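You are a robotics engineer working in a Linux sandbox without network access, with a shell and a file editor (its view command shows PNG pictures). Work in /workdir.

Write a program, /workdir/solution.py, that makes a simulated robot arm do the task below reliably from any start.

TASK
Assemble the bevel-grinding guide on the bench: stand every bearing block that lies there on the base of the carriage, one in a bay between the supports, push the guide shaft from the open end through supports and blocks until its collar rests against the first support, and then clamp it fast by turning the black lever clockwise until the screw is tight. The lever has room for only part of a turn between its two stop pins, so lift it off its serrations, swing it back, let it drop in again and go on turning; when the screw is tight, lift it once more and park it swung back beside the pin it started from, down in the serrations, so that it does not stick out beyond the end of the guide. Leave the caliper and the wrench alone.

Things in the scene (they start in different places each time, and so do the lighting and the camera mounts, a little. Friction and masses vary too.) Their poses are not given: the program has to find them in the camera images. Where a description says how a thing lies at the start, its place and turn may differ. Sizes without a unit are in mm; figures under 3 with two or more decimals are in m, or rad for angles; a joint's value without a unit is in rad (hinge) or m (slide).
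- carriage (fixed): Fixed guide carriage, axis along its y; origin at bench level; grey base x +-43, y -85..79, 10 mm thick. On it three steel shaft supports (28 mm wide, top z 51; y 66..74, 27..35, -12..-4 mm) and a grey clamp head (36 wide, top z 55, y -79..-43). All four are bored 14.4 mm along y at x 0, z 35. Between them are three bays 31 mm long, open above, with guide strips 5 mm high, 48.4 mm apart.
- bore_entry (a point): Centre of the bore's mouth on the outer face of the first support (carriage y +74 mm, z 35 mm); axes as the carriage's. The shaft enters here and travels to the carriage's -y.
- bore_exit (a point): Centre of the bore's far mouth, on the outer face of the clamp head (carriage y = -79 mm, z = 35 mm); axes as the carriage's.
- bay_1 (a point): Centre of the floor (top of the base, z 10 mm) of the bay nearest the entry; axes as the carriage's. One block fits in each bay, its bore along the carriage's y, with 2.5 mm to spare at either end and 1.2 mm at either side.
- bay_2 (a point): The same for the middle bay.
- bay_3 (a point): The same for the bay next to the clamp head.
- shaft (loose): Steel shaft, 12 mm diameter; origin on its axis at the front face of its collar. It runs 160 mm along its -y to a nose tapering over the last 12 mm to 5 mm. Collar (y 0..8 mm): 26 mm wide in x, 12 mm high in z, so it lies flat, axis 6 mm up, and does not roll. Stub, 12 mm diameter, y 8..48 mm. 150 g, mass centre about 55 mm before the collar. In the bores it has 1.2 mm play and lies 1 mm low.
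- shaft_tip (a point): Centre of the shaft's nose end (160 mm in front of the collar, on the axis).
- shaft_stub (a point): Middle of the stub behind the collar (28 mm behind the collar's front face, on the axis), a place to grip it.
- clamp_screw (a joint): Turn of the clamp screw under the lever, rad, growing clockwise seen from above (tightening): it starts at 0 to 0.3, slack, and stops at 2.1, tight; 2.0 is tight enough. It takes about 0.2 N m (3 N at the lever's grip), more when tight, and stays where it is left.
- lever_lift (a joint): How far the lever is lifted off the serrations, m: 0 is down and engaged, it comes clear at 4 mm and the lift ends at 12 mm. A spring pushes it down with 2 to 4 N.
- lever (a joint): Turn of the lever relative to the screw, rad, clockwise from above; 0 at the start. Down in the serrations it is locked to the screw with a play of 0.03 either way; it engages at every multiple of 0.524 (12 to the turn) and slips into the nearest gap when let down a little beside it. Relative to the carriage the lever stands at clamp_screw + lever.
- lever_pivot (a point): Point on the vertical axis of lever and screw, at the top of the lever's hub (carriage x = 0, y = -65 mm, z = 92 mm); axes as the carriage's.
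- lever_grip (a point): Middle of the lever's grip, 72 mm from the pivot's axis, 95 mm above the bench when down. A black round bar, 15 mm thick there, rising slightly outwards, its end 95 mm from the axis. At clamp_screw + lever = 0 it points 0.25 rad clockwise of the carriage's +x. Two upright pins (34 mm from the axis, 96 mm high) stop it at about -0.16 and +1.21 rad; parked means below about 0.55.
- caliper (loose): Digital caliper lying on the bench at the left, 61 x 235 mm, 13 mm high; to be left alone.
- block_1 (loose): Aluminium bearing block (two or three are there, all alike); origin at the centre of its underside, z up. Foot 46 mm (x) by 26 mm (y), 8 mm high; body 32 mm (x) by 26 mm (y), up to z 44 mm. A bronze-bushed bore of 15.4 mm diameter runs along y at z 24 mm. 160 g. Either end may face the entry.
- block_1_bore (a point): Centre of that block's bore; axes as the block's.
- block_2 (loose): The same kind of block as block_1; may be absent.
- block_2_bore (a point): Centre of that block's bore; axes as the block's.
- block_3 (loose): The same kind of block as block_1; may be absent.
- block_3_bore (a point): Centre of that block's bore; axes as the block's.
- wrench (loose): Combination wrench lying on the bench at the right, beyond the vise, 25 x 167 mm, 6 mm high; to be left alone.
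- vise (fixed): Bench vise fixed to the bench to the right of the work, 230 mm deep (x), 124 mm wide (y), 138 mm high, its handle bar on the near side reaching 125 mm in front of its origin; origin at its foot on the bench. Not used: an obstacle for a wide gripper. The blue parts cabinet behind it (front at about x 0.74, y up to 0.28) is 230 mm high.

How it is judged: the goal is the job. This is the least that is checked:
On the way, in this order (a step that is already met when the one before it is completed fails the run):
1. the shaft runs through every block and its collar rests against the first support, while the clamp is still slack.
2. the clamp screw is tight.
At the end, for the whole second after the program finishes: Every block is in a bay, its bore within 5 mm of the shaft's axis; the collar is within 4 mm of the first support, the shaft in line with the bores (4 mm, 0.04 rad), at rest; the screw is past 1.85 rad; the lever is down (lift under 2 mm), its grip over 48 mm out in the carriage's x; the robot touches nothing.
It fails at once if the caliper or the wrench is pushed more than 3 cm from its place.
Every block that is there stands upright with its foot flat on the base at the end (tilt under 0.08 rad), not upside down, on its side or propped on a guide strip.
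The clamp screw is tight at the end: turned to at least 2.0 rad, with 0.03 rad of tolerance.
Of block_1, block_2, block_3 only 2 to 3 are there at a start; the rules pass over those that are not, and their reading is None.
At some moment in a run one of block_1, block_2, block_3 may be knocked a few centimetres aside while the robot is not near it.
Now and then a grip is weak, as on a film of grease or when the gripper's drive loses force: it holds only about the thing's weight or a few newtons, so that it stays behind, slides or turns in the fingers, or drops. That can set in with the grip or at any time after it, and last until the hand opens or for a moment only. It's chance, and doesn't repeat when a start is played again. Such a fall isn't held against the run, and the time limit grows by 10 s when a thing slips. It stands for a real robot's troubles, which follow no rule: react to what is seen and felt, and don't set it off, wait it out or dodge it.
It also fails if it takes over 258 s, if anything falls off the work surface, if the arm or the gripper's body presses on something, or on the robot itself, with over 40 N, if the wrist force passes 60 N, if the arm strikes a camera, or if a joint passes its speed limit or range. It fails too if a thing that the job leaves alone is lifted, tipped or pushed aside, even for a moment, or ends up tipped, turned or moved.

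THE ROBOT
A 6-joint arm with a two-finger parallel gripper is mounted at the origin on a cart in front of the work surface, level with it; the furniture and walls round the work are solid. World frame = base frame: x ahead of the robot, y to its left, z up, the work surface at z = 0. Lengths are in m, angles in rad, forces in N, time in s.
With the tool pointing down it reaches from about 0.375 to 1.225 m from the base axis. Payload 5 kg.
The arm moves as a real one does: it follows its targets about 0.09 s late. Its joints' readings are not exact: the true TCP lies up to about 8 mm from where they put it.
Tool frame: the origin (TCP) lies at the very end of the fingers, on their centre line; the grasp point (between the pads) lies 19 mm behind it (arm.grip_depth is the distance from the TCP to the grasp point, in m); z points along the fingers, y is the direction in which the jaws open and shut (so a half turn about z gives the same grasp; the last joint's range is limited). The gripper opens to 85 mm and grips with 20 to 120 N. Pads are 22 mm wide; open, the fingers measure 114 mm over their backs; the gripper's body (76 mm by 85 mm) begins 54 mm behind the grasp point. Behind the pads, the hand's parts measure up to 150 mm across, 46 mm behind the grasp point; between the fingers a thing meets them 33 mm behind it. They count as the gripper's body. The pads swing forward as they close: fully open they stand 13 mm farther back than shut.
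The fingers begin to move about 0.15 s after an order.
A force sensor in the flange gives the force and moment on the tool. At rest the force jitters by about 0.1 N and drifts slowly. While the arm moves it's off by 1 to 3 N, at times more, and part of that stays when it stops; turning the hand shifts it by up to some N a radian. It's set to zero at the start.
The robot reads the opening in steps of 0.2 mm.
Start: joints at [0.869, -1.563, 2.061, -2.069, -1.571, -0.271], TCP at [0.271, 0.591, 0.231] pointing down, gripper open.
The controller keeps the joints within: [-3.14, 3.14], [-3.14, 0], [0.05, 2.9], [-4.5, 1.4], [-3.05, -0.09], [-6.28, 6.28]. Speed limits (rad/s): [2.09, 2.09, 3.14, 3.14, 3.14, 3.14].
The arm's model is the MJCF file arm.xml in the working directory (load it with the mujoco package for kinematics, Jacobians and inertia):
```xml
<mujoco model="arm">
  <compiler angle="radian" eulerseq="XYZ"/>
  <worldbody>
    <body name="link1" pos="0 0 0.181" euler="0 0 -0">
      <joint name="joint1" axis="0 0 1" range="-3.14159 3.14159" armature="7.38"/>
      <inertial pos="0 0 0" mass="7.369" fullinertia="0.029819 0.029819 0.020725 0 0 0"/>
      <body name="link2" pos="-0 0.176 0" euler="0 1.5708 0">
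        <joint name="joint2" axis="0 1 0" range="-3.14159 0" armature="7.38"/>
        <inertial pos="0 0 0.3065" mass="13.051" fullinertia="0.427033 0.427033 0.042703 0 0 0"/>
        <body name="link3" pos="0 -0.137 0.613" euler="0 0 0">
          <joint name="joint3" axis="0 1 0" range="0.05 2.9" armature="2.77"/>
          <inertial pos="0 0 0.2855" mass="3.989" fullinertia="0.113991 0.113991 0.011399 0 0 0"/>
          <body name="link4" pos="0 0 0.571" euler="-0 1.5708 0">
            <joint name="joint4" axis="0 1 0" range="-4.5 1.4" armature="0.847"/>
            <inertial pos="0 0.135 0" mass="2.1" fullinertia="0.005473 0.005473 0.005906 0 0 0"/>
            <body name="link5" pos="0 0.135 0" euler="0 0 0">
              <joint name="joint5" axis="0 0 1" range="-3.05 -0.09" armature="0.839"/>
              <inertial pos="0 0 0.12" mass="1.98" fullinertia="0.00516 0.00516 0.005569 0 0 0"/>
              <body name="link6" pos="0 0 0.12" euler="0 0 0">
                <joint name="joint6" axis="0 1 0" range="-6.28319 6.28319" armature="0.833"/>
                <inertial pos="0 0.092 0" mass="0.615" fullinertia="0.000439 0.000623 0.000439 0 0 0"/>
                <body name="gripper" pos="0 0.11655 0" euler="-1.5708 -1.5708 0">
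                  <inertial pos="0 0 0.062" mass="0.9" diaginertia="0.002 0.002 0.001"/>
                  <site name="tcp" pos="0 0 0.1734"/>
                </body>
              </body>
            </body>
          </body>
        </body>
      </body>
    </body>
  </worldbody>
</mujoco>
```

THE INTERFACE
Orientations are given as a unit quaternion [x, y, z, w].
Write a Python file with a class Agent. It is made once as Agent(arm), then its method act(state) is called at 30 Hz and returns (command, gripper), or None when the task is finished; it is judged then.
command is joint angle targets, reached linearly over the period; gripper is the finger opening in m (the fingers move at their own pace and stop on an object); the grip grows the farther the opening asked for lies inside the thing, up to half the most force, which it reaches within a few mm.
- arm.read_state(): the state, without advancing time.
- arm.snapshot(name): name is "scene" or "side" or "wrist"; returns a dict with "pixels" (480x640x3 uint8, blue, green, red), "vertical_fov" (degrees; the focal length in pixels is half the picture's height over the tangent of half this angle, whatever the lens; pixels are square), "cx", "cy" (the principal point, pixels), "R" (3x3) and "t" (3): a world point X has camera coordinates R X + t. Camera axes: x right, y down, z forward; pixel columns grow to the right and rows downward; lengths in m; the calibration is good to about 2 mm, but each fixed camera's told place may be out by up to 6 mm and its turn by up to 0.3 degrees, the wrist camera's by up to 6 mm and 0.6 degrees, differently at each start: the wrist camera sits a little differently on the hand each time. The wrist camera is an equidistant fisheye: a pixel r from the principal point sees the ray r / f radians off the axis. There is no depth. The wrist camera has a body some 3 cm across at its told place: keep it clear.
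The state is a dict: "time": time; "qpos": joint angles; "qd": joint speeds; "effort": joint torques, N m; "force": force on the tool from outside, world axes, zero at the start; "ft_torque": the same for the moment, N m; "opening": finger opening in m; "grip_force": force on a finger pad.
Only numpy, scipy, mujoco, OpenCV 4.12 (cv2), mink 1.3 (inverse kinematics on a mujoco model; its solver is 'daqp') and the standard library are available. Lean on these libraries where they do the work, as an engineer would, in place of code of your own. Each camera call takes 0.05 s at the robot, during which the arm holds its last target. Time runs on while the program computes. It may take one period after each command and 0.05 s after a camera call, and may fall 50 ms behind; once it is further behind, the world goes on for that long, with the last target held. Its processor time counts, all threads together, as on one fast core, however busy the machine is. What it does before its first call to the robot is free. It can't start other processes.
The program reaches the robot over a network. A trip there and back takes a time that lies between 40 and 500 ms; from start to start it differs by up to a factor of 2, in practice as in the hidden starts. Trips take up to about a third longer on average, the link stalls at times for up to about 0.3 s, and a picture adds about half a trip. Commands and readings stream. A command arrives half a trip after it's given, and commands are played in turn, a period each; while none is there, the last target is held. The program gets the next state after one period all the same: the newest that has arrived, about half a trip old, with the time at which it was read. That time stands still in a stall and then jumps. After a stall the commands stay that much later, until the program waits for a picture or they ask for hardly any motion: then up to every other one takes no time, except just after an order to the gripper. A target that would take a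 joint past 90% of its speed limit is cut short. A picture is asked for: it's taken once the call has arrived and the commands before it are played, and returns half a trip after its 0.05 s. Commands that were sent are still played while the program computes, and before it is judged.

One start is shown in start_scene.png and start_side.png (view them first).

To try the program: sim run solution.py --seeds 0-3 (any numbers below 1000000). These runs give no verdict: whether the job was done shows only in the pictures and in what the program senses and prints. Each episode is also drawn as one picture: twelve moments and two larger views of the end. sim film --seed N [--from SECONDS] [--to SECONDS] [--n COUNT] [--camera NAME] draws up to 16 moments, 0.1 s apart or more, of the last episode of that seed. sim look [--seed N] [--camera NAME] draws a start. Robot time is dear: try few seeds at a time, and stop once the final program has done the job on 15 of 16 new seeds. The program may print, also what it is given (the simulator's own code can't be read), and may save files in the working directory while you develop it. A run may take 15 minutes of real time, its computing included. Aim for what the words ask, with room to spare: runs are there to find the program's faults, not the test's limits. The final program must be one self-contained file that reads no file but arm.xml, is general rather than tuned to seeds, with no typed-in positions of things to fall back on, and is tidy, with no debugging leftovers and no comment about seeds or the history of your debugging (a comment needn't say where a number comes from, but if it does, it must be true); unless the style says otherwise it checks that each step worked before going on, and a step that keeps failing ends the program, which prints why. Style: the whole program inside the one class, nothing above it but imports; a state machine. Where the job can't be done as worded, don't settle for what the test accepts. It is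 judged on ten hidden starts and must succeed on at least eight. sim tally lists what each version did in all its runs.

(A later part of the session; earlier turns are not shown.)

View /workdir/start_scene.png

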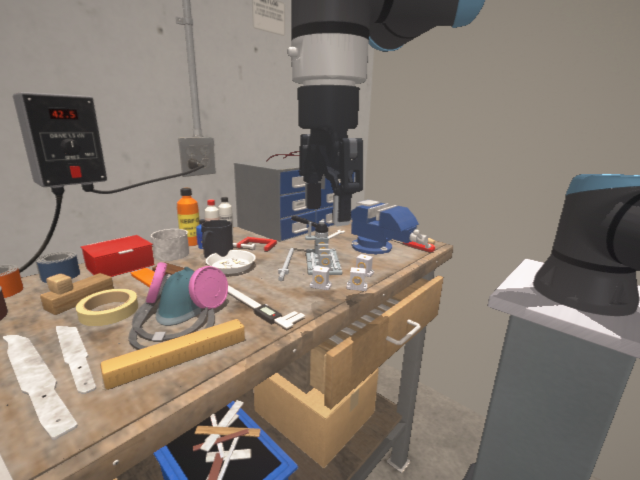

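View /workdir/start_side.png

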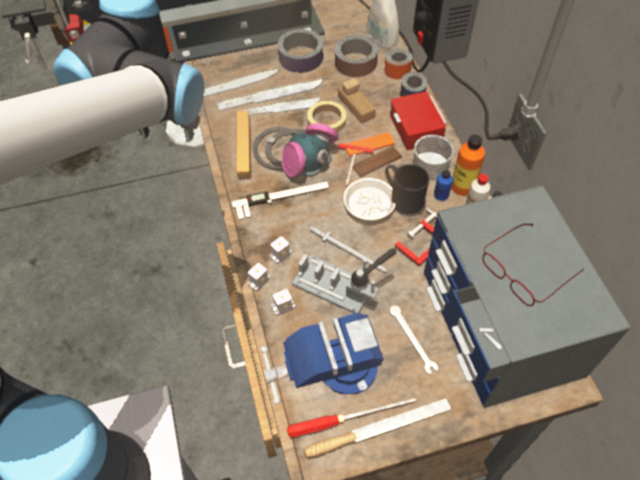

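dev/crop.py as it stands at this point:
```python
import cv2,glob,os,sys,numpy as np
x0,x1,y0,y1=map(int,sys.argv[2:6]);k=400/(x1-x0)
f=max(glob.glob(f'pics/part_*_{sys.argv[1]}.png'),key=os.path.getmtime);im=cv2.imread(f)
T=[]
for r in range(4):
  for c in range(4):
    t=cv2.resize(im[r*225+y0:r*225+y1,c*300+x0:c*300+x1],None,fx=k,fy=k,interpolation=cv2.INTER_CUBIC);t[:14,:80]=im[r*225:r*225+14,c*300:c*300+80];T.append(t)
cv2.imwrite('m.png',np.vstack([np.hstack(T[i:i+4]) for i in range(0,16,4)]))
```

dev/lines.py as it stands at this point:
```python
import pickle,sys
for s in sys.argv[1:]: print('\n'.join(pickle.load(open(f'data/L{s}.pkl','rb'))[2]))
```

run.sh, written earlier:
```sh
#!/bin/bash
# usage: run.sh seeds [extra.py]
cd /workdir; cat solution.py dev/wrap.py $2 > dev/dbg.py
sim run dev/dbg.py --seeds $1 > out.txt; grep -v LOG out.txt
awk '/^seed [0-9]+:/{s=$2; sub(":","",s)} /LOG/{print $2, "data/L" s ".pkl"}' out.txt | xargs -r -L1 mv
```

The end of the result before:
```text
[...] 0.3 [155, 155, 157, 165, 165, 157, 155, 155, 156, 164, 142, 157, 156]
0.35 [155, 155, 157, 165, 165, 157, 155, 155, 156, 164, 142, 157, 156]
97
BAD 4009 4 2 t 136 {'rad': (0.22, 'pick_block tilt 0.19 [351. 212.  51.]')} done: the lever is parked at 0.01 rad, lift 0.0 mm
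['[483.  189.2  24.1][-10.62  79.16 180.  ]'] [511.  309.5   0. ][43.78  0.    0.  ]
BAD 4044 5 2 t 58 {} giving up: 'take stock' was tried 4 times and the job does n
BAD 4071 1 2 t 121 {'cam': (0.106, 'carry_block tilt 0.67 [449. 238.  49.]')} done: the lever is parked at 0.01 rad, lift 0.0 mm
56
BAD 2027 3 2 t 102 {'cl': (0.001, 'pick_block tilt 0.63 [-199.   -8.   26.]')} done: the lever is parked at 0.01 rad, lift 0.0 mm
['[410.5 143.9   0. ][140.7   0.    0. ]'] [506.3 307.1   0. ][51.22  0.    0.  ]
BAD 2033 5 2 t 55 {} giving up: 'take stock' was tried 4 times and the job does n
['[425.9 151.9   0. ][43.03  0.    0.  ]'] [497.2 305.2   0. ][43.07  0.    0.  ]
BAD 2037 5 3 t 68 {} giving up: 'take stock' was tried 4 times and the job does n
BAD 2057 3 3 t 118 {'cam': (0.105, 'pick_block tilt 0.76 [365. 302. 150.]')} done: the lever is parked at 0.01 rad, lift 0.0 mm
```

```bash
cd /workdir && md5sum solution.py && sim run solution.py --seeds 400-403 | tee final4.txt; sim tally | tail -1
```

```text
c5d4e302226e57583dcf60165c438105  solution.py
seed 400: ran (152.74 s, 4.49 s of it while the program computed)
  peaks (forces smoothed over 0.04 s; joint_speed as a share of its limit): {'wrist_N': 28.92, 'joint_speed': 0.79}
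  printed:
       9.7 s  found the carriage, the shaft and 3 blocks
      26.5 s  a block stands in bay 1
      42.5 s  a block stands in bay 2
      56.8 s  a block stands in bay 3
      68.2 s  the shaft slipped or met something on its way
     109.4 s  the shaft is home
     122.6 s  the lever is at the far pin
     134.1 s  the screw is tight with the lever at 1.12 rad
     143.0 s  the screw is tight with the lever at 0.06 rad
     151.4 s  done: the lever is parked at 0.00 rad, lift -0.5 mm
seed 401: ran (135.27 s, 4.4 s of it while the program computed)
  peaks (forces smoothed over 0.04 s; joint_speed as a share of its limit): {'wrist_N': 13.16, 'joint_speed': 0.79}
  printed:
       9.5 s  found the carriage, the shaft and 3 blocks
      26.7 s  a block stands in bay 1
      41.6 s  a block stands in bay 2
      56.1 s  a block stands in bay 3
      92.5 s  the shaft is home
     105.8 s  the lever is at the far pin
     117.5 s  the screw is tight with the lever at 1.11 rad
     126.0 s  the screw is tight with the lever at 0.06 rad
     133.9 s  done: the lever is parked at 0.00 rad, lift -0.6 mm
seed 402: ran (134.01 s, 3.92 s of it while the program computed)
  peaks (forces smoothed over 0.04 s; joint_speed as a share of its limit): {'wrist_N': 15.04, 'joint_speed': 0.79}
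  printed:
       9.7 s  found the carriage, the shaft and 3 blocks
      25.7 s  a block stands in bay 1
      39.3 s  a block stands in bay 2
      54.3 s  a block stands in bay 3
      90.6 s  the shaft is home
     103.5 s  the lever is at the far pin
     115.5 s  the screw is tight with the lever at 1.11 rad
     124.2 s  the screw is tight with the lever at 0.06 rad
     132.7 s  done: the lever is parked at 0.00 rad, lift -0.4 mm
seed 403: ran (131.88 s, 4.7 s of it while the program computed)
  peaks (forces smoothed over 0.04 s; joint_speed as a share of its limit): {'wrist_N': 12.22, 'joint_speed': 0.79}
  printed:
       9.6 s  found the carriage, the shaft and 2 blocks
      26.7 s  a block stands in bay 1
      42.1 s  a block stands in bay 2
      53.1 s  2 blocks are to be seen in all
      89.7 s  the shaft is home
     102.3 s  the lever is at the far pin
     113.8 s  the screw is tight with the lever at 1.11 rad
     122.4 s  the screw is tight with the lever at 0.06 rad
     130.6 s  done: the lever is parked at 0.00 rad, lift -0.6 mm
seed 400 drawn, picture: /workdir/pics/film_56_400.png
seed 401 drawn, picture: /workdir/pics/film_56_401.png
seed 402 drawn, picture: /workdir/pics/film_56_402.png
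seed 403 drawn, picture: /workdir/pics/film_56_403.png
4 run
version 18, solution.py as it stands: 4 runs, on seeds 400-403; peak wrist force 29 N, highest fall 1 mm, largest shift of a thing to be left alone 0 mm
```

```bash
cd /workdir && md5sum solution.py; cat > dev/ends.py <<'E'
import cv2,glob,os,sys,numpy as np
T=[]
for s in sys.argv[1:]:
    im=cv2.imread(max(glob.glob(f'pics/film_*_{s}.png'),key=os.path.getmtime))[675:1010,:560]
    im=cv2.resize(im,None,fx=1.6,fy=1.6,interpolation=cv2.INTER_CUBIC);cv2.putText(im,s,(10,60),0,1,(0,255,0),2);T.append(im)
cv2.imwrite('m.png',np.vstack([np.hstack(T[i:i+2]) for i in range(0,len(T),2)]))
E
python3 dev/ends.py 400 401 402 403
```

View /workdir/m.png

```text
c5d4e302226e57583dcf60165c438105  solution.py
```

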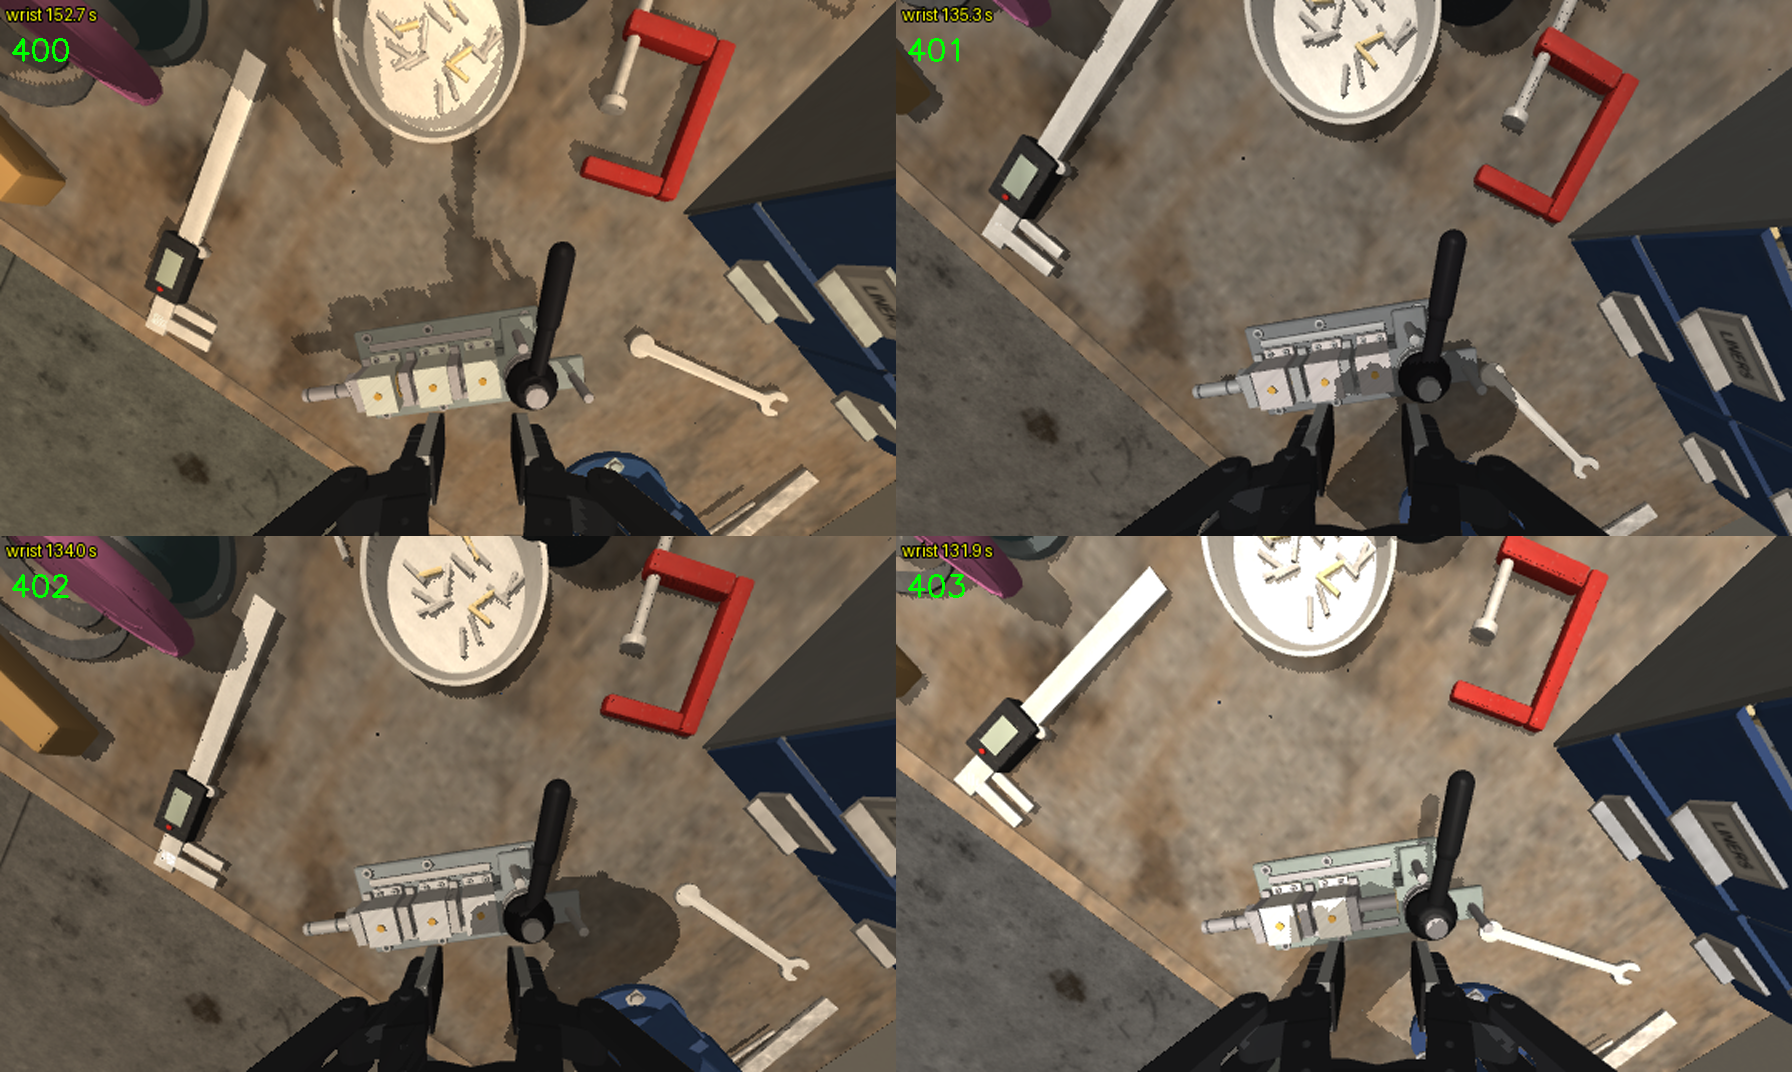

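```bash
cd /workdir && sim run solution.py --seeds 404-407 | tee final5.txt; sim tally | tail -1; python3 dev/ends.py 404 405 406 407
```

View /workdir/m.png

```text
seed 404: ran (137.06 s, 5.32 s of it while the program computed)
  peaks (forces smoothed over 0.04 s; joint_speed as a share of its limit): {'wrist_N': 15.24, 'joint_speed': 0.79}
  printed:
       9.9 s  found the carriage, the shaft and 2 blocks
      27.1 s  a block stands in bay 1
      44.6 s  a block stands in bay 2
      55.8 s  2 blocks are to be seen in all
      93.5 s  the shaft is home
     106.4 s  the lever is at the far pin
     118.1 s  the screw is tight with the lever at 1.12 rad
     127.4 s  the screw is tight with the lever at 0.06 rad
     135.7 s  done: the lever is parked at 0.00 rad, lift -0.5 mm
seed 405: ran (130.27 s, 6.22 s of it while the program computed)
  peaks (forces smoothed over 0.04 s; joint_speed as a share of its limit): {'wrist_N': 10.92, 'joint_speed': 0.66}
  printed:
       9.8 s  found the carriage, the shaft and 3 blocks
      19.0 s  the block dropped or met something on its way
      23.8 s  found the block again, tilted 0.00 rad
      40.6 s  a block stands in bay 1
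      54.0 s  a block stands in bay 2
      70.2 s  a block stands in bay 3
     106.9 s  the shaft is home
     110.8 s  a block is not seen to stand flat in its bay
     114.4 s  a block is not seen to stand flat in its bay
     117.9 s  a block is not seen to stand flat in its bay
     121.6 s  a block is not seen to stand flat in its bay
     125.1 s  a block is not seen to stand flat in its bay
     128.8 s  a block is not seen to stand flat in its bay
     128.8 s  giving up: 'check bays' was tried 7 times and the job does not get on
seed 406: ran (135.21 s, 4.67 s of it while the program computed)
  peaks (forces smoothed over 0.04 s; joint_speed as a share of its limit): {'wrist_N': 14.54, 'joint_speed': 0.79}
  printed:
       9.6 s  found the carriage, the shaft and 3 blocks
      28.0 s  a block stands in bay 2
      43.7 s  a block stands in bay 1
      57.5 s  a block stands in bay 3
      92.7 s  the shaft is home
     105.1 s  the lever is at the far pin
     116.6 s  the screw is tight with the lever at 1.11 rad
     125.6 s  the screw is tight with the lever at 0.06 rad
     133.9 s  done: the lever is parked at 0.00 rad, lift -0.6 mm
seed 407: ran (178.05 s, 11.04 s of it while the program computed)
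  peaks (forces smoothed over 0.04 s; joint_speed as a share of its limit): {'wrist_N': 14.91, 'joint_speed': 0.79}
  printed:
      10.2 s  found the carriage, the shaft and 3 blocks
      28.8 s  a block stands in bay 1
      42.3 s  a block stands in bay 2
      44.4 s  the block is not where it was
      47.7 s  found the block again, tilted 0.00 rad
      64.8 s  a block stands in bay 3
     108.3 s  the shaft has slipped in the fingers
     133.1 s  the shaft is home
     148.4 s  the lever is at the far pin
     160.0 s  the screw is tight with the lever at 1.11 rad
     168.5 s  the screw is tight with the lever at 0.06 rad
     176.7 s  done: the lever is parked at 0.01 rad, lift -0.4 mm
seed 404 drawn, picture: /workdir/pics/film_60_404.png
seed 405 drawn, picture: /workdir/pics/film_60_405.png
seed 406 drawn, picture: /workdir/pics/film_60_406.png
seed 407 drawn, picture: /workdir/pics/film_60_407.png
4 run
version 18, solution.py as it stands: 8 runs, on seeds 400-407; peak wrist force 29 N, highest fall 730 mm, largest shift of a thing to be left alone 0 mm
```

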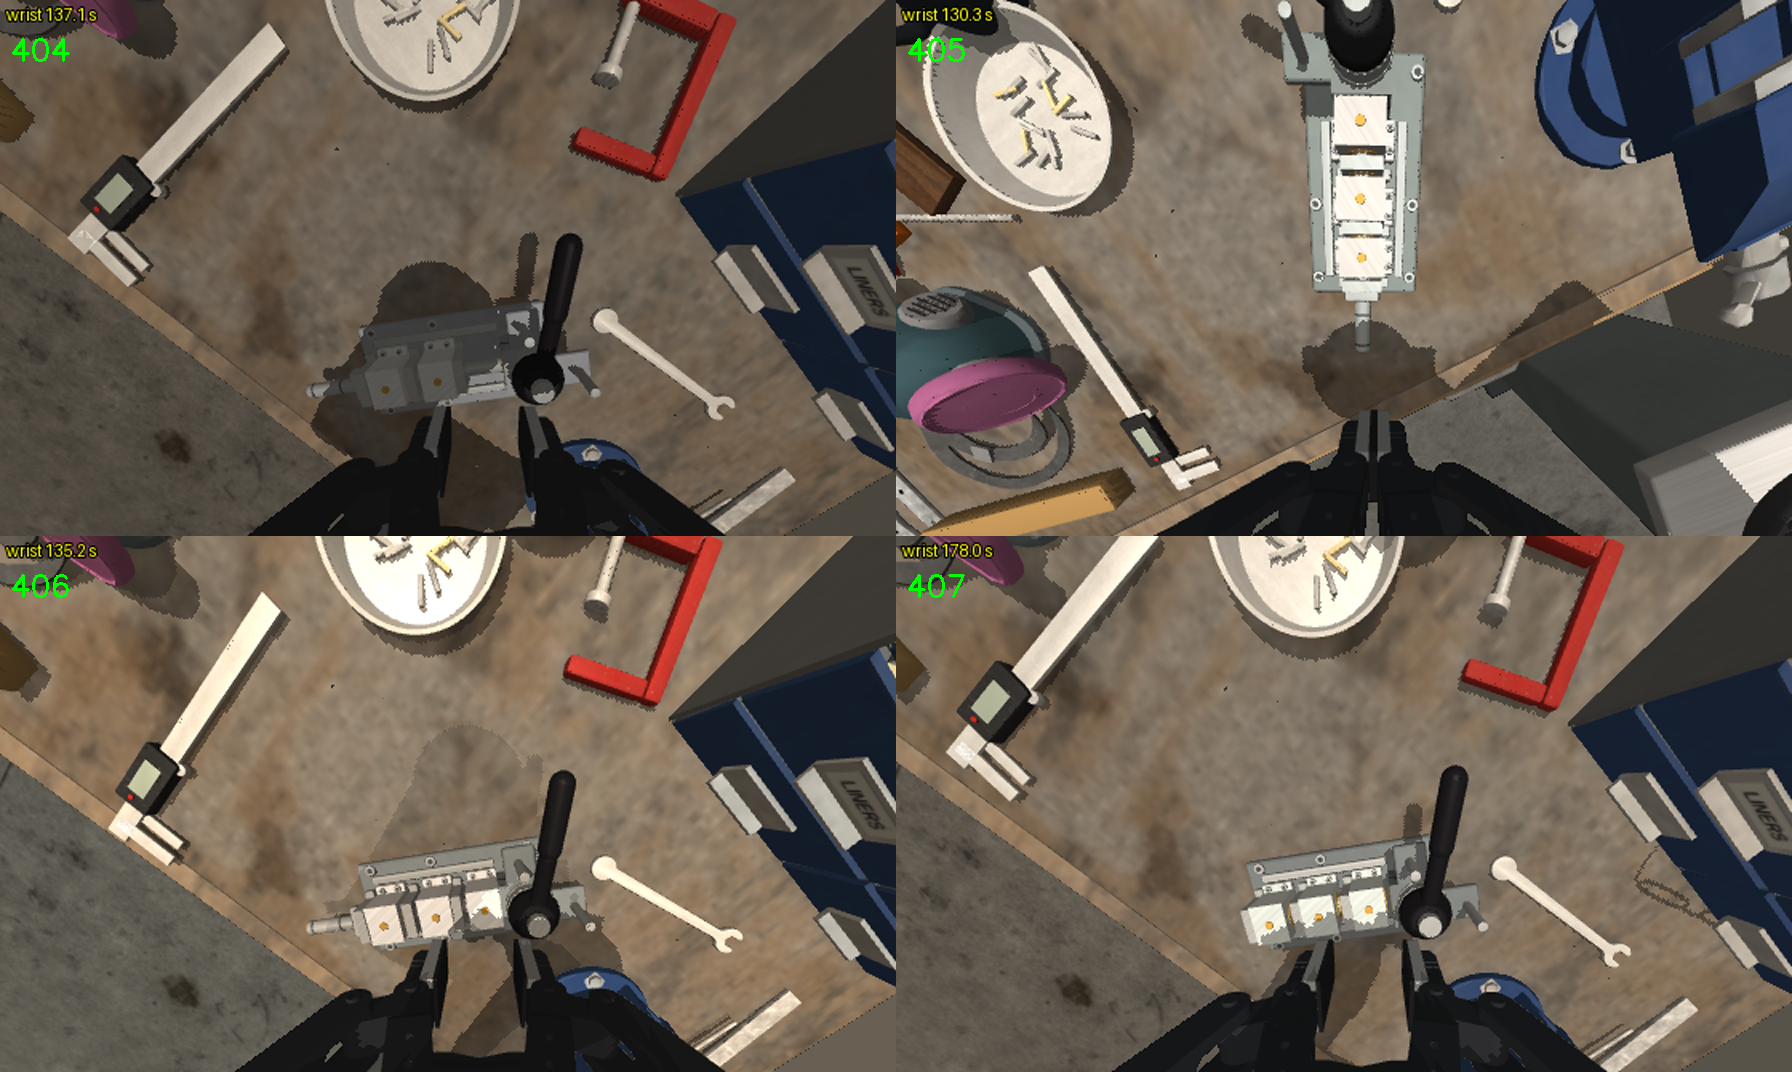

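```bash
cd /workdir && sim film --seed 407 --from 84 --to 134 --n 16 --camera wrist; cp $(ls -t pics/part_*_407.png | head -1) m1.png; sim film --seed 407 --from 84 --to 134 --n 16 --camera scene;  python3 dev/crop.py 407 110 200 95 165
```

View /workdir/m1.png

View /workdir/m.png

```text
picture: /workdir/pics/part_11_407.png
picture: /workdir/pics/part_12_407.png
```

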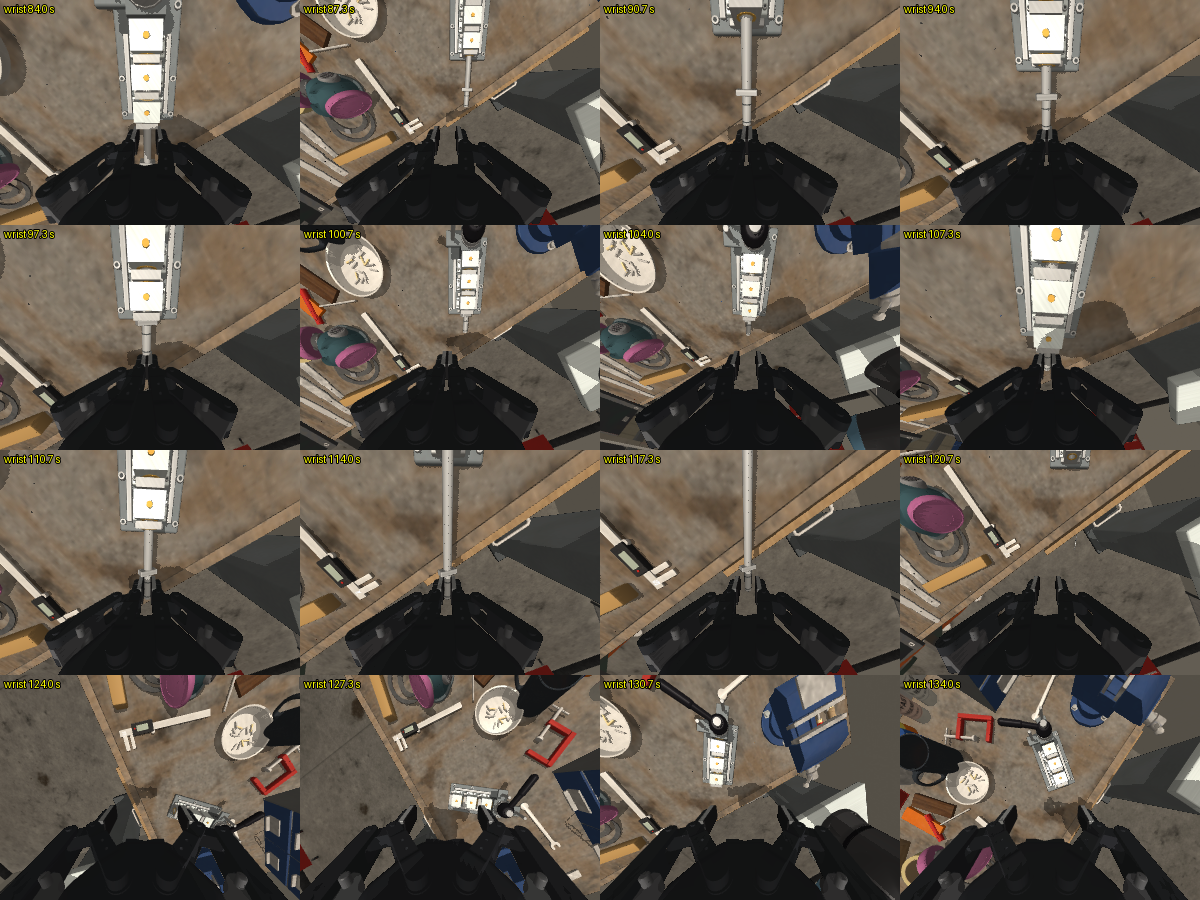

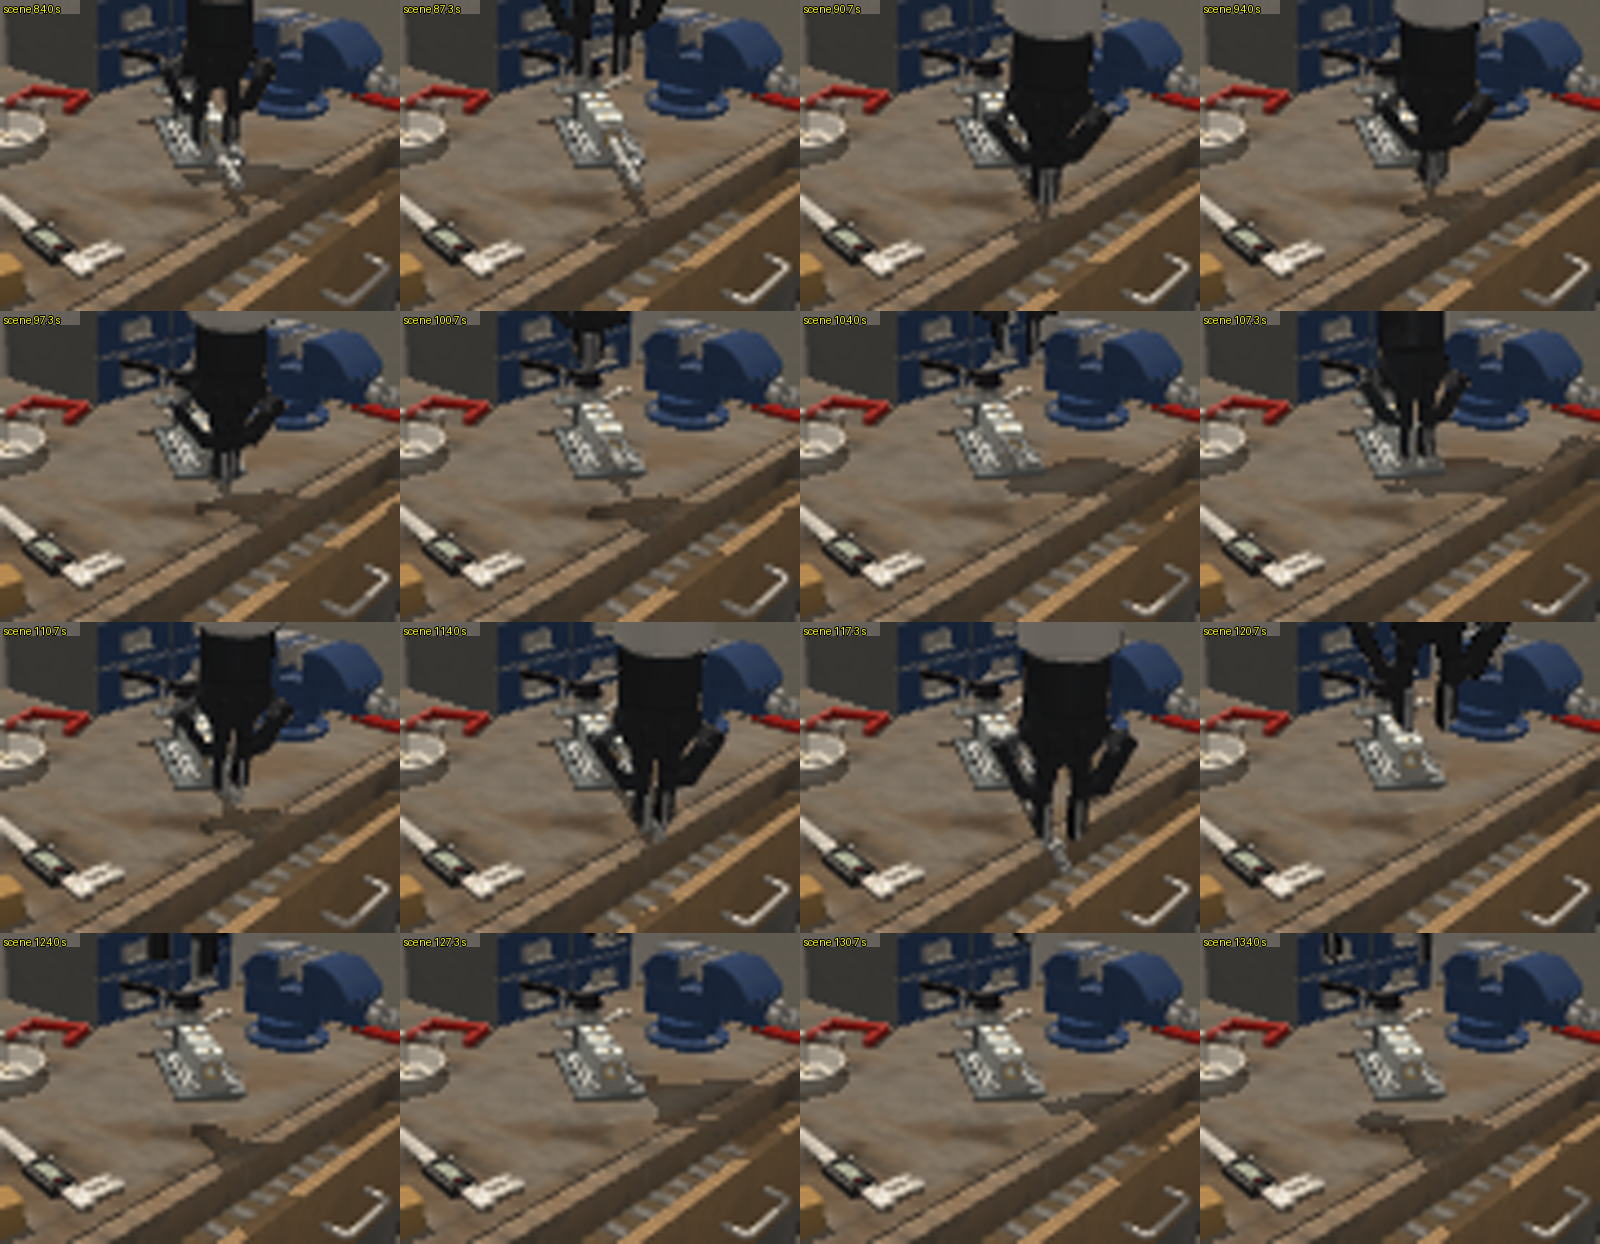

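```bash
cd /workdir && cat > dev/stop.py <<'E'

Logged = Agent
class Agent(Logged):
    def find_shaft(s):
        r = yield from super().find_shaft()
        return "check bays" if s.collar_felt else r
    def check_bays(s):
        r = yield from super().check_bays()
        return "done" if s.collar_felt else r
E
bash dev/run.sh 405,407 dev/stop.py; for s in 405 407; do python3 dev/lines.py $s | tail -48; done
```

```text
seed 405: ran (111.17 s, 5.7 s of it while the program computed)
  peaks (forces smoothed over 0.04 s; joint_speed as a share of its limit): {'wrist_N': 10.91, 'joint_speed': 0.63}
  printed:
       9.8 s  found the carriage, the shaft and 3 blocks
      29.0 s  a block stands in bay 1
      42.8 s  a block stands in bay 2
      59.1 s  a block stands in bay 3
      67.9 s  [dev] grip dip in thread_shaft
      68.1 s  the shaft slipped or met something on its way
     105.9 s  the shaft is home
     109.7 s  a block is not seen to stand flat in its bay
seed 407: ran (107.84 s, 6.26 s of it while the program computed)
  peaks (forces smoothed over 0.04 s; joint_speed as a share of its limit): {'wrist_N': 10.51, 'joint_speed': 0.57}
  printed:
      10.2 s  found the carriage, the shaft and 3 blocks
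      28.5 s  a block stands in bay 1
      42.7 s  a block stands in bay 2
      44.7 s  the block is not where it was
      48.0 s  found the block again, tilted 0.00 rad
      64.8 s  a block stands in bay 3
seed 405 drawn, picture: /workdir/pics/film_62_405.png
seed 407 drawn, picture: /workdir/pics/film_62_407.png
2 run
  35.9 == place_block
  42.4 == check_block
  42.8    fit check_block 0.56 d=[-0.05 -0.04  0.  ] r=[ 0.  0. -8.]
  42.8 !! a block stands in bay 2
  42.8 == choose_block
  42.8 == pick_block
  44.6    fit pick_block 0.66 d=[-0.01 -0.02  0.  ] r=[ 0.  0. -1.]
  48.2 == carry_block
  51.0    fit review_hold 0.60 d=[ 0.   -0.18 -0.05] r=[ 1. -0.  0.]
  51.0 == place_block
  58.7 == check_block
  59.1    fit check_block 0.59 d=[-0.19 -0.08  0.  ] r=[ 0.  0. -0.]
  59.1 !! a block stands in bay 3
  59.1 == choose_block
  59.1 == check_bays
  62.5    fit fit_block 0.69 d=[ 0.07  0.21 -0.5 ] r=[-43.  -4.   4.]
  62.5    fit fit_block 0.60 d=[0.03 0.36 0.  ] r=[ 0.  0. -6.]
  62.5    fit fit_block 0.64 d=[ 0.21  2.12 -0.01] r=[  1.  -6. -10.]
  62.5    fit fit_block 0.64 d=[-0.02 -0.02  0.  ] r=[0. 0. 3.]
  62.5    fit fit_block 0.66 d=[ 1.63  5.04 -0.43] r=[ 13. -12.  -9.]
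  62.5    fit fit_block 0.63 d=[0.01 0.02 0.  ] r=[ 0.  0. -6.]
  62.5 == pick_shaft
  67.8 == thread_shaft
  67.9 !! [dev] grip dip in thread_shaft
  68.1 !! the shaft slipped or met something on its way
  68.1 == return_shaft
  69.8 == find_shaft
  72.1    fit rated 0.51 d=[ -0.7   -0.31 -22.42] r=[ 63. 292.  12.]
  72.1    fit rated 0.51 d=[ 0. -0.  0.] r=[ 0. -0. -0.]
  72.1    fit rated 0.63 d=[ 2.09  0.3  -6.12] r=[ -60. -311.  -13.]
  72.1    fit rated 0.64 d=[0. 0. 0.] r=[ 0. -0. -0.]
  72.1    fit rated 0.22 d=[-1.52  1.89 -4.18] r=[  9. -11.  33.]
  72.1    fit rated 0.27 d=[0. 0. 0.] r=[-0.  0. -0.]
  72.1 == pick_shaft
  78.1 == thread_shaft
  79.0    fit shaft_in_hand 0.53 d=[-0.87 -0.78  0.  ] r=[-0.  0.  7.]
  89.8 == find_shaft
  92.2    fit rated 0.66 d=[-0.52  0.84 -4.33] r=[ -18. -107.   10.]
  92.2    fit rated 0.63 d=[-0. -0.  0.] r=[ 0. -0. -0.]
  92.2 == push_shaft
 103.7 == find_shaft
 105.9    fit rated 0.59 d=[-0.15  0.05 -2.54] r=[ 23. 151. -11.]
 105.9    fit rated 0.66 d=[ 0. -0.  0.] r=[ 0. -0.  0.]
 105.9 !! the shaft is home
 105.9 == check_bays
 109.7    fit fit_block 0.65 d=[ 0.82 -2.67 -0.36] r=[-57.  -8.  -7.]
 109.7    fit fit_block 0.60 d=[0.03 0.52 0.  ] r=[ 0.  0. -5.]
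 109.7 !! a block is not seen to stand flat in its bay
  42.7    fit check_block 0.64 d=[-0.05 -0.04  0.  ] r=[0. 0. 5.]
  42.7 !! a block stands in bay 2
  42.7 == choose_block
  42.7 == pick_block
  44.7    fit pick_block 0.07 d=[ 0.58 -2.02  0.  ] r=[ 0.  0. 43.]
  44.7 !! the block is not where it was
  44.7 == find_block
  48.0    fit fit_block 0.69 d=[-1.11 -0.27  0.4 ] r=[-9. 10. 40.]
  48.0    fit fit_block 0.68 d=[-0.12 -0.04  0.  ] r=[ 0.  0. -0.]
  48.0 !! found the block again, tilted 0.00 rad
  48.0 == choose_block
  48.4 == pick_block
  50.0    fit pick_block 0.68 d=[0.02 0.   0.  ] r=[0. 0. 0.]
  53.4 == carry_block
  56.8    fit review_hold 0.59 d=[0.   0.33 0.05] r=[-3. -0. -0.]
  56.8 == place_block
  64.3 == check_block
  64.8    fit check_block 0.63 d=[0.29 0.07 0.  ] r=[ 0.  0. -0.]
  64.8 !! a block stands in bay 3
  64.8 == choose_block
  64.9 == check_bays
  68.2    fit fit_block 0.69 d=[-0.29  2.24 -0.04] r=[ 2.  3. -7.]
  68.2    fit fit_block 0.69 d=[ 0.02 -0.02  0.  ] r=[ 0.  0. -0.]
  68.2    fit fit_block 0.70 d=[-0.34  1.31  0.26] r=[-12.   4.   0.]
  68.2    fit fit_block 0.69 d=[ 0.01 -0.03  0.  ] r=[0. 0. 4.]
  68.2    fit fit_block 0.72 d=[-0.15 -0.26  0.04] r=[-53.  -1.   2.]
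  68.2    fit fit_block 0.67 d=[-0.01  0.49  0.  ] r=[ 0.  0. -6.]
  68.2 == pick_shaft
  73.4 == thread_shaft
  74.2    fit shaft_in_hand 0.52 d=[ 0.16 -0.66  0.  ] r=[-0.  0.  0.]
  84.9 == find_shaft
  87.4    fit rated 0.67 d=[ 0.24  0.93 -4.1 ] r=[-22.  54.  -4.]
  87.4    fit rated 0.64 d=[-0.  0.  0.] r=[ 0. -0.  0.]
  87.4 == push_shaft
  98.9 == find_shaft
 101.4    fit rated 0.52 d=[ 0.57  0.66 -3.56] r=[127. -84.  41.]
 101.4    fit rated 0.50 d=[ 0.  0. -0.] r=[-0. -0.  0.]
 101.4    fit rated 0.53 d=[-0.14  0.04  0.08] r=[15. 88. -4.]
 101.4    fit rated 0.48 d=[0. 0. 0.] r=[-0. -0.  0.]
 101.4    fit rated 0.52 d=[ 0.38  0.49 -2.26] r=[148. -11.  42.]
 101.4    fit rated 0.49 d=[ 0.  0. -0.] r=[-0. -0. -0.]
 101.4 == check_bays
 106.1    fit fit_block 0.69 d=[-0.32  2.22 -0.06] r=[ 2.  3. -6.]
 106.1    fit fit_block 0.69 d=[ 0.03 -0.03  0.  ] r=[ 0.  0. -1.]
 106.1    fit fit_block 0.67 d=[-0.34 -1.1  -0.05] r=[-16.   5.  -8.]
 106.1    fit fit_block 0.65 d=[-0.01  0.1   0.  ] r=[0. 0. 3.]
 106.1    fit fit_block 0.71 d=[-0.77 -1.85  0.16] r=[-54.  -4.  30.]
 106.1    fit fit_block 0.68 d=[0.04 0.38 0.  ] r=[0. 0. 4.]
```

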